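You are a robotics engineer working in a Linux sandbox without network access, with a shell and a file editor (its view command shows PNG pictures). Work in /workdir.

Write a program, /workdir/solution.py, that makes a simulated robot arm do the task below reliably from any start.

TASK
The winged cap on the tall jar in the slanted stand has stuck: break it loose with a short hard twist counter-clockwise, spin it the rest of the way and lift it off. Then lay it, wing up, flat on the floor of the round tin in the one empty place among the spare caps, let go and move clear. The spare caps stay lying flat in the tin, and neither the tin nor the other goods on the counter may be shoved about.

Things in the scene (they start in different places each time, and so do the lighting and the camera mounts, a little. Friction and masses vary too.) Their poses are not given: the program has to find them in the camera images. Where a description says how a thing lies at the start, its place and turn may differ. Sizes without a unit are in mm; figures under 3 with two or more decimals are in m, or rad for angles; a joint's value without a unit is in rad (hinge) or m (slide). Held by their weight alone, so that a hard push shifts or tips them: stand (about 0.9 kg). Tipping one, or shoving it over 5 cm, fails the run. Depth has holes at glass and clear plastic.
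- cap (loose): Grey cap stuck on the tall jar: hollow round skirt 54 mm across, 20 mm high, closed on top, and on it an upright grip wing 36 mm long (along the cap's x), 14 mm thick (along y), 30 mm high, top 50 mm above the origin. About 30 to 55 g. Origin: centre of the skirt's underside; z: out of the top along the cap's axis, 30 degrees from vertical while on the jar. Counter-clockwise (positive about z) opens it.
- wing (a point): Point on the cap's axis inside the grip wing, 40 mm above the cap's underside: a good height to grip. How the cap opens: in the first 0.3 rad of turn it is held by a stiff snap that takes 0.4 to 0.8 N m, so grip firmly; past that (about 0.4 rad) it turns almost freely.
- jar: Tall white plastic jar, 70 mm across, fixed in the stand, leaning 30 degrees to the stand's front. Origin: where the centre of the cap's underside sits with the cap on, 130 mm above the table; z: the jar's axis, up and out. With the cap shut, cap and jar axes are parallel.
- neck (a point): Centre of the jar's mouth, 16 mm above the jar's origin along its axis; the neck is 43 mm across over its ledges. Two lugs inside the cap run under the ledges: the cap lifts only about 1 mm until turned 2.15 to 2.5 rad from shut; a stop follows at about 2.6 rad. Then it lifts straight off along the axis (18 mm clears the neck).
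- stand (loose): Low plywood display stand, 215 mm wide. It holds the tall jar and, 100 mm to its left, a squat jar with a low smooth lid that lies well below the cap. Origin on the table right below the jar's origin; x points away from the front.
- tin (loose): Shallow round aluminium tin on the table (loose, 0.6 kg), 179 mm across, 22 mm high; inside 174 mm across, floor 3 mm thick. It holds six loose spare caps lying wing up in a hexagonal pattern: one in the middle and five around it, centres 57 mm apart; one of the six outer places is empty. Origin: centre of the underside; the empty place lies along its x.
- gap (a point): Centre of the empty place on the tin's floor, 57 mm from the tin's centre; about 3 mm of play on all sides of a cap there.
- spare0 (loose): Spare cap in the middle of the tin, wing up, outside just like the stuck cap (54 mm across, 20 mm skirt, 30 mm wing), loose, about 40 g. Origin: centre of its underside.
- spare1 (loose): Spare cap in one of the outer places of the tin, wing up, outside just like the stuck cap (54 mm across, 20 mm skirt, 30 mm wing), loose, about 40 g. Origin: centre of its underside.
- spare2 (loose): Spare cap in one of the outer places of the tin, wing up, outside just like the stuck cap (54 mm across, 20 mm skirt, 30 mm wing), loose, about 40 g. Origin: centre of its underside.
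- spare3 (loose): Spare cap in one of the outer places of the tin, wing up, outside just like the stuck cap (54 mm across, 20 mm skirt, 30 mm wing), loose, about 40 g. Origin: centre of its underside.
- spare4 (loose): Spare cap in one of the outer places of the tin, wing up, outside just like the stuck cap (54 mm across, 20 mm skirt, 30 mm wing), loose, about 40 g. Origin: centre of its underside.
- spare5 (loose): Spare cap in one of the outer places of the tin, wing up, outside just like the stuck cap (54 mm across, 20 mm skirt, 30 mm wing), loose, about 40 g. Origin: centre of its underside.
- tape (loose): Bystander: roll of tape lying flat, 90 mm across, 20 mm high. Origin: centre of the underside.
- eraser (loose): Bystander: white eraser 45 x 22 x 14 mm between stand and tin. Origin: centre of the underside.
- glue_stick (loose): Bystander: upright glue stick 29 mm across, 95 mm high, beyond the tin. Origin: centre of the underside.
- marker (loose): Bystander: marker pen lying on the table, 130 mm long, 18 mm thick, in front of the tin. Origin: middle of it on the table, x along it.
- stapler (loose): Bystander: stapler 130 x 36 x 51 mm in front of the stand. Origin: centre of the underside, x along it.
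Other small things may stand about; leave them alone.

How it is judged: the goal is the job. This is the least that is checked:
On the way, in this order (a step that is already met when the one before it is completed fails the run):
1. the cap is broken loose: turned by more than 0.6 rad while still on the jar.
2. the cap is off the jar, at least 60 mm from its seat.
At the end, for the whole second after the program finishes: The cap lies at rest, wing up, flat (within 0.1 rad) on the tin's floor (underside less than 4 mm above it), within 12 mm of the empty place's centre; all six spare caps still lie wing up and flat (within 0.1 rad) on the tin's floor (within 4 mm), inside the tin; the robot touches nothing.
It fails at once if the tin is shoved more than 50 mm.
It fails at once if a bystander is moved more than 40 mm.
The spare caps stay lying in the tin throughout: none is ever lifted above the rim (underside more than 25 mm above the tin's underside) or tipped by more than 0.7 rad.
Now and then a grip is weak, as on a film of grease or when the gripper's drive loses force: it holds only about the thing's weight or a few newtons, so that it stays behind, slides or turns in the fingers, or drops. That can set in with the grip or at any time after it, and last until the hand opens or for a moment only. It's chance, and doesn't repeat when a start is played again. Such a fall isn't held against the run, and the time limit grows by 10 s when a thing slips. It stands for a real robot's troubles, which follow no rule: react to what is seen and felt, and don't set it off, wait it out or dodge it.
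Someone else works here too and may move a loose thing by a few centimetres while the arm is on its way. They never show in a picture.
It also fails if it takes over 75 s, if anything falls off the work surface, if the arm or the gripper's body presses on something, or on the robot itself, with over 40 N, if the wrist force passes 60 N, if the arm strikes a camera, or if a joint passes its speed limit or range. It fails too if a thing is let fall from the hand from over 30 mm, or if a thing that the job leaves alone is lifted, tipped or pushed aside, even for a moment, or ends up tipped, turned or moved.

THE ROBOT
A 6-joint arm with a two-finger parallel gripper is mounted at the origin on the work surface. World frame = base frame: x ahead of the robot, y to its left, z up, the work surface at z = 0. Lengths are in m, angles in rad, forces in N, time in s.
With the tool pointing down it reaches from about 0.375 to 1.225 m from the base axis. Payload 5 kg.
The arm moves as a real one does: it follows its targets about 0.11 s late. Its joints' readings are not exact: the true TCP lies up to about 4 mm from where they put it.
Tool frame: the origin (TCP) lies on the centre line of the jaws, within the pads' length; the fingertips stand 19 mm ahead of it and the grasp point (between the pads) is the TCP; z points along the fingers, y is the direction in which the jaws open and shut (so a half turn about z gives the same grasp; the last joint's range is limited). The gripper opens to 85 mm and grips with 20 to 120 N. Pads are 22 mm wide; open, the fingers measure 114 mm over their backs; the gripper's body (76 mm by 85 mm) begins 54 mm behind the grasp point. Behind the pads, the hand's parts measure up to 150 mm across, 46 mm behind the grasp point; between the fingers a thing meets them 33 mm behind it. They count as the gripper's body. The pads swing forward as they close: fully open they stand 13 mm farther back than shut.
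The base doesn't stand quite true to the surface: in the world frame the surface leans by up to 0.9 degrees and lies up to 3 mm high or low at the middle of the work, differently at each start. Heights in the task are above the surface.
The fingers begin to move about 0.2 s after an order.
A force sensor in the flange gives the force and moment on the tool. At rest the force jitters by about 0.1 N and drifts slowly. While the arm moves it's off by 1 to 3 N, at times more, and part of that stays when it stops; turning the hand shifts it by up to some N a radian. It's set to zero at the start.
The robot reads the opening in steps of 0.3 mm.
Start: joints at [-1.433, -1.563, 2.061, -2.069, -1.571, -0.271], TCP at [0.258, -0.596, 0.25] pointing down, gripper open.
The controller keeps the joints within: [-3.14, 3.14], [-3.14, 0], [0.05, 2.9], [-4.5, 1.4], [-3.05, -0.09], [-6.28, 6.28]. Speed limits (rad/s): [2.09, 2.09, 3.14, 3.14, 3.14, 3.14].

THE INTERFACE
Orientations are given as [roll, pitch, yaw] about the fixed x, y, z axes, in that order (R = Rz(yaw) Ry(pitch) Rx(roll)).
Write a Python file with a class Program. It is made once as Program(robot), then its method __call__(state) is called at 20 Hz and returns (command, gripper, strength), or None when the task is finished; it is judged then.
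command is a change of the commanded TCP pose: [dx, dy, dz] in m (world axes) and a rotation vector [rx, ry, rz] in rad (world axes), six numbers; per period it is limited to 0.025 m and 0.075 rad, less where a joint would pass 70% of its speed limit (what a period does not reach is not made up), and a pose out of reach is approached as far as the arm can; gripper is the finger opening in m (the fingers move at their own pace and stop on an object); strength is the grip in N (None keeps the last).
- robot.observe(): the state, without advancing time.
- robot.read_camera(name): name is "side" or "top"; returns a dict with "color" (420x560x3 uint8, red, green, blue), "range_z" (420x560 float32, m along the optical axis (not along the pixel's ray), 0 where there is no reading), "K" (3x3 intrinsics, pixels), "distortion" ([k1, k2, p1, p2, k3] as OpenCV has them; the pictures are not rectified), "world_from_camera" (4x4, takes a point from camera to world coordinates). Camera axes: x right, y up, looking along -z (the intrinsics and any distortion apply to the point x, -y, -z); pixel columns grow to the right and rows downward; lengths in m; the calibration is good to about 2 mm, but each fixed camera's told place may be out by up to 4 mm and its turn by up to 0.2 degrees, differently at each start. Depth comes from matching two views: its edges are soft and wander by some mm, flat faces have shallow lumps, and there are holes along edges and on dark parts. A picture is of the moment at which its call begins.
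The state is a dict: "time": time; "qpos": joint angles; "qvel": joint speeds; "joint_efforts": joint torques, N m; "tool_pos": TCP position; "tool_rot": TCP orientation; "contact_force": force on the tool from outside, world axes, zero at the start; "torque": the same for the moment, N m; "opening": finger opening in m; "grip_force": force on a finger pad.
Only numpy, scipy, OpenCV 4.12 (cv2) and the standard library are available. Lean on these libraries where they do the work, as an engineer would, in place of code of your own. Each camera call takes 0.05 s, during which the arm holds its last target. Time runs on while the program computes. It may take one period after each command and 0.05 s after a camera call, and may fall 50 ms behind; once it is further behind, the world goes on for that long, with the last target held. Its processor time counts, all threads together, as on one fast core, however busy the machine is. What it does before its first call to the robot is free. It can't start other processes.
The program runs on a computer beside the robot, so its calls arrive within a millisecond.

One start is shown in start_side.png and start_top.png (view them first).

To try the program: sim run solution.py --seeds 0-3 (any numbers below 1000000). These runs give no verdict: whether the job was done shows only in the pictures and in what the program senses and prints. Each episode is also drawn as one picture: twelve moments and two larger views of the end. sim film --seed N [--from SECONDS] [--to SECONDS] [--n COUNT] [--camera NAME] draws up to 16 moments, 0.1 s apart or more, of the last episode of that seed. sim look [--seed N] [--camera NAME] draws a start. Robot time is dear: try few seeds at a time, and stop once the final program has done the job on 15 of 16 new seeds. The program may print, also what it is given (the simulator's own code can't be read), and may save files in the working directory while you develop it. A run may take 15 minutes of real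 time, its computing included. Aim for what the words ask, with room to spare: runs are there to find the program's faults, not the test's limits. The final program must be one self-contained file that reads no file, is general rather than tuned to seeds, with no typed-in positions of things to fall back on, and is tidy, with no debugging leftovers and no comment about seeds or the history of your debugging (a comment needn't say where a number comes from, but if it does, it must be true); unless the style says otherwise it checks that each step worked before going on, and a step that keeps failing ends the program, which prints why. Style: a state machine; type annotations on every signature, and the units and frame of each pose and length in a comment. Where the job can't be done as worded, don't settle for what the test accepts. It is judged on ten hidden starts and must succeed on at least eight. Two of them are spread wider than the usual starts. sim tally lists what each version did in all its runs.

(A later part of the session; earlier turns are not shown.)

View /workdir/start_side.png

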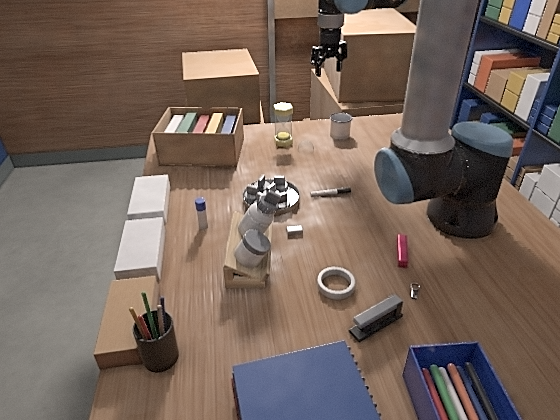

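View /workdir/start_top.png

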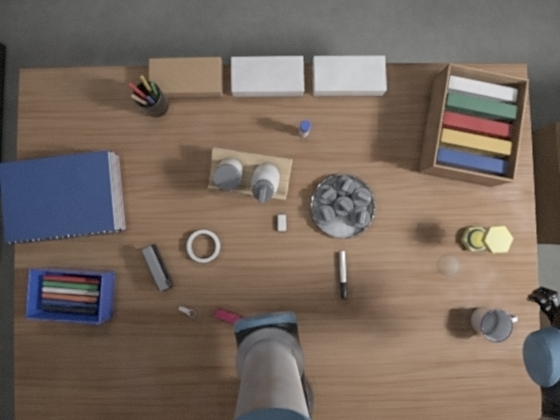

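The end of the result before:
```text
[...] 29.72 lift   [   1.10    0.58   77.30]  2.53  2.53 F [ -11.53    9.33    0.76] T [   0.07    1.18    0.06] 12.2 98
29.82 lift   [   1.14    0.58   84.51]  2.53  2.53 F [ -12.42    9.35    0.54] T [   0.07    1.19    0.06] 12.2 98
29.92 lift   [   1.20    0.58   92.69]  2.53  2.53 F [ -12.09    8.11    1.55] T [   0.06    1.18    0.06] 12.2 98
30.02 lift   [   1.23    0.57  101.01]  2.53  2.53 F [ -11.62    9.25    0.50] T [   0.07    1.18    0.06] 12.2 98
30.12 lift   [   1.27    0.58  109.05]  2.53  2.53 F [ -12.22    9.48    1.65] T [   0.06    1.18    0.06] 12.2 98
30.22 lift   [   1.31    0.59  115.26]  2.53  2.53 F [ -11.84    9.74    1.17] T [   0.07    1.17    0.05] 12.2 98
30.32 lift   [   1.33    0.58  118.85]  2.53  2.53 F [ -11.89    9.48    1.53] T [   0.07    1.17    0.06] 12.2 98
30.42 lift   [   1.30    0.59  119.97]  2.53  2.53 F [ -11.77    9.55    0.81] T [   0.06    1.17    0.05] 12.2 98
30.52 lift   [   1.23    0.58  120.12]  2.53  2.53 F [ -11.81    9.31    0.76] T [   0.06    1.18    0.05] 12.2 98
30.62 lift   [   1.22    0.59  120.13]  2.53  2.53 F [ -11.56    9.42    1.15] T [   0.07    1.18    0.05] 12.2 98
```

```bash
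cd /workdir; python3 - <<'E'
import pickle,numpy as np,cv2
log,shots,J=pickle.load(open('data/log_46884.pkl','rb'))
cv2.imwrite('pics/a.png',np.hstack([np.vstack([cv2.resize(shots[n][c][0]['color'][y:y+250,130:400,::-1],None,fx=1.8,fy=1.8,interpolation=cv2.INTER_CUBIC) for c,y in(('top',60),('side',100))]) for n in('pre','lifted','hover','end')]))
for t in ('py','down','open'):
  for l in log:
    if l['tag']==t and (t!='py' or l['grip_force']>0) : print(t,round(l['time'],2),(l['tool_pos']*1e3).round(1),l['contact_force'].round(1),l['torque'].round(2),round(l['grip_force'],2),l['opening'])
E
```

View /workdir/pics/a.png

```text
py 15.72 [681.3 142.  168.6] [-1.6  9.2  2.6] [-0.11  1.02  0.23] 0.31 0.02992
py 15.77 [681.3 141.7 168.6] [-1.9  9.8  3.3] [0.   1.   0.28] 0.5 0.02992
py 15.82 [681.4 141.5 168.6] [-1.8  9.1  2.8] [-0.07  0.98  0.25] 0.39 0.02992
py 15.87 [681.4 141.3 168.7] [-2.2  9.1  3.4] [0.   1.   0.29] 0.53 0.02992
py 15.92 [681.5 141.2 168.7] [-2.3 10.   3.8] [0.06 1.02 0.33] 0.64 0.02992
py 15.97 [681.5 141.2 168.7] [-2.7 10.1  3.7] [0.08 1.03 0.33] 0.68 0.02992
py 16.02 [681.5 141.2 168.7] [-2.3  9.7  3.7] [0.06 1.03 0.32] 0.65 0.02992
py 16.07 [681.4 141.3 168.7] [-2.3  9.   2.9] [-0.13  0.98  0.22] 0.3 0.02992
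py 16.12 [681.4 141.6 168.6] [-1.7  8.2  2.2] [-0.28  0.95  0.13] 0.0 0.02992
py 18.07 [678.  156.5 168.7] [-1.1  8.2  3. ] [-0.26  0.94  0.14] 0.02 0.02992
py 18.12 [677.9 156.8 168.7] [-0.7  7.6  2.9] [-0.27  0.93  0.12] 0.03 0.02992
py 18.17 [677.9 157.1 168.7] [-1.2  7.6  3. ] [-0.27  0.92  0.12] 0.03 0.02992
py 18.22 [677.8 157.4 168.7] [-0.9  7.7  3.3] [-0.27  0.94  0.12] 0.02 0.02992
py 18.27 [677.7 157.7 168.7] [-0.8  7.6  2.8] [-0.26  0.94  0.13] 0.02 0.02992
py 18.32 [677.7 158.  168.7] [-1.2  7.2  3.1] [-0.38  0.91  0.06] 0.25 0.02992
py 18.37 [677.6 158.3 168.7] [-1.2  6.5  3.9] [-0.51  0.93 -0.01] 0.49 0.02992
py 18.42 [677.6 158.5 168.7] [-2.2  5.3  4.3] [-0.8   0.94 -0.18] 1.03 0.02992
py 18.47 [677.5 158.7 168.8] [-2.5  4.2  5.3] [-1.05  0.97 -0.32] 1.5 0.02992
py 18.52 [677.5 158.9 168.8] [-2.6  3.9  5.3] [-1.18  0.98 -0.38] 1.73 0.02992
py 18.57 [677.5 158.9 168.8] [-3.   3.8  5.6] [-1.22  1.   -0.41] 1.81 0.02992
py 18.62 [677.5 158.9 168.8] [-2.3  3.9  5. ] [-1.24  0.99 -0.43] 1.85 0.02992
py 18.67 [677.5 158.9 168.8] [-2.7  3.7  4.8] [-1.17  1.   -0.39] 1.73 0.02992
py 18.72 [677.5 158.8 168.8] [-2.   5.7  4.3] [-0.76  0.93 -0.16] 0.97 0.02992
py 18.77 [677.6 158.6 168.8] [-1.2  8.2  3.1] [-0.29  0.97  0.12] 0.11 0.02992
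down 34.22 [ 532.8 -186.2   83.1] [-6.  12.5 -0.3] [0.07 0.01 0.15] 97.9 0.01224
down 34.27 [ 532.8 -186.2   83.1] [-6.1 12.8 -0.2] [0.07 0.02 0.15] 97.9 0.01224
down 34.32 [ 532.8 -186.2   82.9] [-5.9 12.4  0. ] [0.07 0.02 0.15] 97.9 0.01224
down 34.37 [ 532.8 -186.2   82.3] [-6.2 12.2  0.1] [0.08 0.02 0.15] 97.9 0.01224
down 34.42 [ 532.8 -186.2   81.7] [-6.3 12.8 -0.5] [0.07 0.01 0.16] 97.9 0.01224
down 34.47 [ 532.8 -186.2   81. ] [-6.3 12.2 -0. ] [0.08 0.02 0.15] 97.9 0.01224
down 34.52 [ 532.7 -186.2   80.2] [-5.6 12.8  0.3] [0.07 0.02 0.15] 97.9 0.01224
down 34.57 [ 532.7 -186.2   79.5] [-6.3 12.7  0.4] [0.08 0.02 0.16] 97.9 0.01224
down 34.62 [ 532.7 -186.2   78.7] [-6.2 13.   0.8] [0.08 0.02 0.15] 97.9 0.01224
down 34.67 [ 532.7 -186.2   78. ] [-6.5 12.5 -0. ] [0.08 0.01 0.16] 97.9 0.01224
down 34.72 [ 532.7 -186.2   77.2] [-6.  12.5 -0.2] [0.07 0.02 0.15] 97.9 0.01224
down 34.77 [ 532.7 -186.2   76.5] [-6.1 12.4 -0.4] [0.07 0.02 0.14] 97.9 0.01224
down 34.82 [ 532.7 -186.2   75.7] [-5.9 12.4 -0.4] [0.08 0.02 0.14] 97.9 0.01224
down 34.87 [ 532.7 -186.2   75. ] [-5.7 12.5 -0.8] [0.07 0.02 0.15] 97.9 0.01224
down 34.92 [ 532.7 -186.2   74.2] [-5.9 12.4  0.1] [0.07 0.01 0.15] 97.9 0.01224
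down 34.97 [ 532.7 -186.2   73.5] [-5.9 12.3  0.4] [0.07 0.02 0.15] 97.9 0.01224
down 35.02 [ 532.7 -186.2   72.7] [-6.  12.1  0.2] [0.08 0.02 0.15] 97.9 0.01224
down 35.07 [ 532.6 -186.2   72. ] [-5.5 12.6  0.1] [0.08 0.01 0.15] 97.9 0.01224
down 35.12 [ 532.6 -186.2   71.2] [-5.9 12.2  0.2] [0.08 0.01 0.15] 97.9 0.01224
down 35.17 [ 532.6 -186.2   70.5] [-6.2 12.6  0.3] [0.09 0.01 0.15] 97.9 0.01224
down 35.22 [ 532.6 -186.2   69.7] [-6.3 12.4  0.1] [0.08 0.01 0.15] 97.9 0.01224
down 35.27 [ 532.6 -186.2   69. ] [-6.1 12.6 -0.1] [0.08 0.02 0.15] 97.9 0.01224
down 35.32 [ 532.6 -186.2   68.2] [-5.6 12.6 -0.4] [0.08 0.01 0.15] 97.9 0.01224
down 35.37 [ 532.6 -186.2   67.5] [-6.1 13.  -0.1] [0.08 0.02 0.15] 97.9 0.01224
down 35.42 [ 532.6 -186.2   66.7] [-6.  13.3  0.1] [0.07 0.02 0.16] 97.9 0.01224
down 35.47 [ 532.6 -186.2   66. ] [-6.5 12.8  0.4] [0.08 0.01 0.16] 97.9 0.01224
down 35.52 [ 532.6 -186.2   65.2] [-5.9 12.3  0.2] [0.08 0.02 0.15] 97.9 0.01224
down 35.57 [ 532.5 -186.2   64.5] [-6.5 12.7 -0. ] [0.08 0.02 0.15] 97.9 0.01224
down 35.62 [ 532.5 -186.2   63.7] [-6.  12.7  0. ] [0.08 0.02 0.15] 97.9 0.01224
down 35.67 [ 532.5 -186.2   63. ] [-5.6 13.   0.4] [0.07 0.02 0.15] 97.9 0.01224
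down 35.72 [ 532.5 -186.2   62.2] [-6.2 12.8  0.6] [0.08 0.02 0.15] 97.9 0.01224
down 35.77 [ 532.5 -186.2   61.5] [-6.  12.8  0.4] [0.08 0.02 0.15] 97.9 0.01224
down 35.82 [ 532.5 -186.2   60.7] [-6.1 12.4 -0. ] [0.08 0.01 0.15] 97.9 0.01224
down 35.87 [ 532.5 -186.2   60. ] [-6.3 13.2  0.2] [0.07 0.02 0.16] 97.9 0.01224
down 35.92 [ 532.5 -186.2   59.2] [-6.3 12.7  0.4] [0.09 0.02 0.15] 97.9 0.01224
down 35.97 [ 532.5 -186.2   58.5] [-6.3 12.6  0.4] [0.08 0.02 0.16] 97.9 0.01224
down 36.02 [ 532.5 -186.2   57.7] [-6.2 12.6 -0.1] [0.08 0.01 0.15] 97.9 0.01224
down 36.07 [ 532.4 -186.2   57. ] [-6.1 13.  -0. ] [0.08 0.01 0.16] 97.9 0.01224
down 36.12 [ 532.4 -186.2   56.2] [-6.7 12.6  0. ] [0.08 0.02 0.15] 97.9 0.01224
down 36.17 [ 532.4 -186.2   55.5] [-6.4 12.9 -0.5] [0.07 0.01 0.15] 97.9 0.01224
down 36.22 [ 532.4 -186.2   54.7] [-6.3 12.9 -0.4] [0.08 0.01 0.15] 97.9 0.01224
down 36.27 [ 532.4 -186.2   54. ] [-6.5 12.9  0.1] [0.08 0.02 0.15] 97.9 0.01224
down 36.32 [ 532.4 -186.2   53.2] [-6.  12.5 -0.4] [0.08 0.02 0.15] 97.9 0.01224
down 36.37 [ 532.4 -186.2   52.5] [-6.3 12.   0.2] [0.07 0.01 0.15] 97.9 0.01224
down 36.42 [ 532.4 -186.2   51.7] [-5.6 12.  -0.3] [0.07 0.02 0.15] 97.9 0.01224
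down 36.47 [ 532.4 -186.2   51. ] [-6.4 12.3  0.2] [0.07 0.01 0.15] 97.9 0.01224
down 36.52 [ 532.4 -186.2   50.2] [-5.8 12.4 -0.8] [0.07 0.02 0.15] 97.9 0.01224
down 36.57 [ 532.4 -186.2   49.5] [-5.8 12.8 -0.2] [0.07 0.02 0.15] 97.9 0.01224
down 36.62 [ 532.3 -186.2   48.7] [-6.3 12.6 -0.3] [0.07 0.02 0.15] 97.9 0.01224
down 36.67 [ 532.3 -186.2   48. ] [-5.9 12.5  0.4] [0.08 0.01 0.14] 97.9 0.01224
down 36.72 [ 532.3 -186.2   47.2] [-6.  12.4 -0.4] [0.08 0.01 0.15] 97.9 0.01224
down 36.77 [ 532.3 -186.2   46.5] [-5.3 12.7  0. ] [0.07 0.02 0.14] 97.9 0.01224
down 36.82 [ 532.3 -186.2   45.7] [-6.1 12.6 -0.8] [0.08 0.01 0.16] 97.9 0.01224
down 36.87 [ 532.3 -186.2   45. ] [-5.8 12.4  0.1] [0.07 0.02 0.15] 97.9 0.01224
down 36.92 [ 532.4 -186.3   44.3] [-11.5  14.9  20.7] [1.02 1.58 0.12] 100.93 0.01224
down 36.97 [ 532.9 -186.6   44.2] [-13.1  18.3  35. ] [1.72 2.37 0.12] 102.89 0.01224
down 37.02 [ 533.2 -186.9   44.1] [-13.7  18.2  38.3] [1.92 2.64 0.12] 103.44 0.01224
down 37.07 [ 533.4 -187.    44.1] [-14.   18.8  39. ] [1.95 2.73 0.11] 103.56 0.01224
down 37.12 [ 533.4 -187.    44.1] [-14.4  18.7  38.8] [1.95 2.75 0.11] 103.56 0.01224
down 37.17 [ 533.4 -187.    44.1] [-14.6  19.   39.7] [2.03 2.9  0.11] 103.66 0.01224
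down 37.22 [ 533.4 -187.    44.1] [-14.5  18.7  39.1] [2.02 2.9  0.12] 103.63 0.01224
down 37.27 [ 533.5 -187.    44.1] [-15.   19.1  39.4] [2.01 2.89 0.11] 103.62 0.01224
down 37.32 [ 533.4 -187.    44.1] [-14.9  19.   39.4] [2.01 2.88 0.11] 103.61 0.01224
open 37.37 [ 533.4 -187.    44.1] [-14.5  19.2  39.4] [2.   2.88 0.11] 103.61 0.01224
open 37.42 [ 533.4 -187.    44.1] [-14.5  18.9  39.3] [2.   2.88 0.12] 103.6 0.01224
open 37.47 [ 533.5 -187.    44.1] [-14.9  18.6  39.4] [2.   2.88 0.11] 103.6 0.01224
open 37.52 [ 533.4 -187.    44.1] [-14.8  18.7  39.3] [2.   2.88 0.11] 103.6 0.01224
open 37.57 [ 533.  -186.7   43.6] [-6.1 13.2 -0.1] [0.11 0.06 0.15] 0.0 0.018224
open 37.62 [ 532.5 -186.3   43. ] [-5.8 13.2  0.4] [0.09 0.05 0.15] 0.0 0.025568
open 37.67 [ 532.4 -186.3   42.8] [-5.9 12.6  0.2] [0.08 0.02 0.15] 0.0 0.02992
open 37.72 [ 532.3 -186.2   42.7] [-5.7 13.  -0.1] [0.07 0.01 0.15] 0.0 0.02992
open 37.77 [ 532.3 -186.2   42.7] [-6.  12.1  0.1] [0.07 0.01 0.15] 0.0 0.02992
open 37.82 [ 532.3 -186.2   42.7] [-6.  12.7 -0.1] [0.07 0.02 0.14] 0.0 0.02992
open 37.87 [ 532.3 -186.2   42.7] [-6.3 12.5 -0.1] [0.07 0.02 0.15] 0.0 0.02992
open 37.92 [ 532.3 -186.2   42.7] [-6.  12.5  0.5] [0.07 0.02 0.15] 0.0 0.02992
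open 37.97 [ 532.3 -186.2   42.7] [-6.1 12.6  0. ] [0.07 0.01 0.14] 0.0 0.02992
open 38.02 [ 532.3 -186.2   42.7] [-5.6 12.4  0.3] [0.07 0.01 0.14] 0.0 0.02992
open 38.07 [ 532.3 -186.2   42.7] [-5.8 12.6  0.2] [0.07 0.02 0.14] 0.0 0.02992
open 38.12 [ 532.3 -186.2   42.7] [-5.9 12.3  0.6] [0.08 0.02 0.15] 0.0 0.02992
open 38.17 [ 532.3 -186.2   42.7] [-5.5 12.7 -0. ] [0.06 0.01 0.15] 0.0 0.02992
open 38.22 [ 532.2 -186.2   43.2] [-5.9 12.6 -0.7] [0.06 0.02 0.14] 0.0 0.02992
open 38.27 [ 532.2 -186.1   44.4] [-5.4 12.7 -0.8] [0.07 0.01 0.15] 0.0 0.02992
open 38.32 [ 532.2 -186.1   46.6] [-6.8 12.3 -0.7] [0.06 0.02 0.15] 0.0 0.02992
open 38.37 [ 532.3 -186.1   50. ] [-5.9 12.  -0. ] [0.06 0.02 0.14] 0.0 0.02992
open 38.42 [ 532.3 -186.1   54.4] [-6.2 14.  -0.9] [0.06 0.02 0.14] 0.0 0.02992
open 38.47 [ 532.4 -186.1   60. ] [-6.6 13.9 -0.5] [0.07 0.02 0.15] 0.0 0.02992
open 38.52 [ 532.5 -186.2   66.3] [-5.1 13.2 -0.7] [0.06 0.01 0.15] 0.0 0.02992
open 38.57 [ 532.7 -186.2   72.9] [-4.9 12.7 -0.9] [0.06 0.02 0.15] 0.0 0.02992
open 38.62 [ 532.8 -186.3   79.7] [-5.2 13.  -0.9] [0.06 0.01 0.15] 0.0 0.02992
open 38.67 [ 532.9 -186.3   86.5] [-6.3 13.5 -0.3] [0.07 0.02 0.15] 0.0 0.02992
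open 38.72 [ 533.  -186.3   93.4] [-6.4 13.   0.3] [0.06 0.02 0.15] 0.0 0.02992
open 38.77 [ 533.1 -186.3  100.2] [-6.1 12.9  1. ] [0.06 0.02 0.15] 0.0 0.02992
open 38.82 [ 533.2 -186.3  107. ] [-5.3 11.9  0.7] [0.06 0.02 0.15] 0.0 0.02992
open 38.87 [ 533.3 -186.3  113.9] [-5.8 13.  -1.8] [0.06 0.02 0.15] 0.0 0.02992
open 38.92 [ 533.3 -186.3  120.7] [-6.8 12.8 -1. ] [0.06 0.02 0.14] 0.0 0.02992
open 38.97 [ 533.4 -186.3  127.6] [-6.6 12.8 -0.2] [0.07 0.02 0.15] 0.0 0.02992
open 39.02 [ 533.5 -186.3  134.4] [-7.4 14.1 -0.3] [0.06 0.01 0.16] 0.0 0.02992
open 39.07 [ 533.6 -186.3  141.3] [-6.6 13.2 -1. ] [0.06 0.01 0.15] 0.0 0.02992
open 39.12 [ 533.7 -186.3  148.1] [-6.8 13.  -0.4] [0.06 0.02 0.15] 0.0 0.02992
open 39.17 [ 533.8 -186.3  154.9] [-6.5 12.9 -0.8] [0.06 0.02 0.15] 0.0 0.02992
open 39.22 [ 533.8 -186.3  161.8] [-6.8 13.7  0.1] [0.06 0.01 0.15] 0.0 0.02992
open 39.27 [ 533.9 -186.3  168.6] [-6.8 12.9  0.1] [0.06 0.02 0.15] 0.0 0.02992
open 39.32 [ 534.  -186.3  175. ] [-7.  13.9 -0.7] [0.06 0.02 0.15] 0.0 0.02992
open 39.37 [ 534.2 -186.3  180.6] [-6.4 13.1  0.3] [0.07 0.02 0.15] 0.0 0.02992
open 39.42 [ 534.2 -186.3  185.2] [-6.9 13.  -0.1] [0.06 0.02 0.15] 0.0 0.02992
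open 39.47 [ 534.3 -186.3  188.8] [-6.3 13.8  0.1] [0.06 0.02 0.16] 0.0 0.02992
open 39.52 [ 534.3 -186.3  191.1] [-6.  12.4  0.5] [0.06 0.02 0.15] 0.0 0.02992
open 39.57 [ 534.3 -186.3  192.4] [-6.2 12.8  0. ] [0.06 0.02 0.15] 0.0 0.02992
open 39.62 [ 534.3 -186.3  192.9] [-5.4 12.4 -0.2] [0.06 0.02 0.15] 0.0 0.02992
open 39.67 [ 534.2 -186.2  193.1] [-5.9 13.2 -0.2] [0.06 0.03 0.15] 0.0 0.02992
open 39.72 [ 534.2 -186.2  193.2] [-5.9 12.8 -0.2] [0.07 0.02 0.15] 0.0 0.02992
open 39.77 [ 534.2 -186.2  193.2] [-6.  13.1 -0.4] [0.06 0.02 0.15] 0.0 0.02992
```

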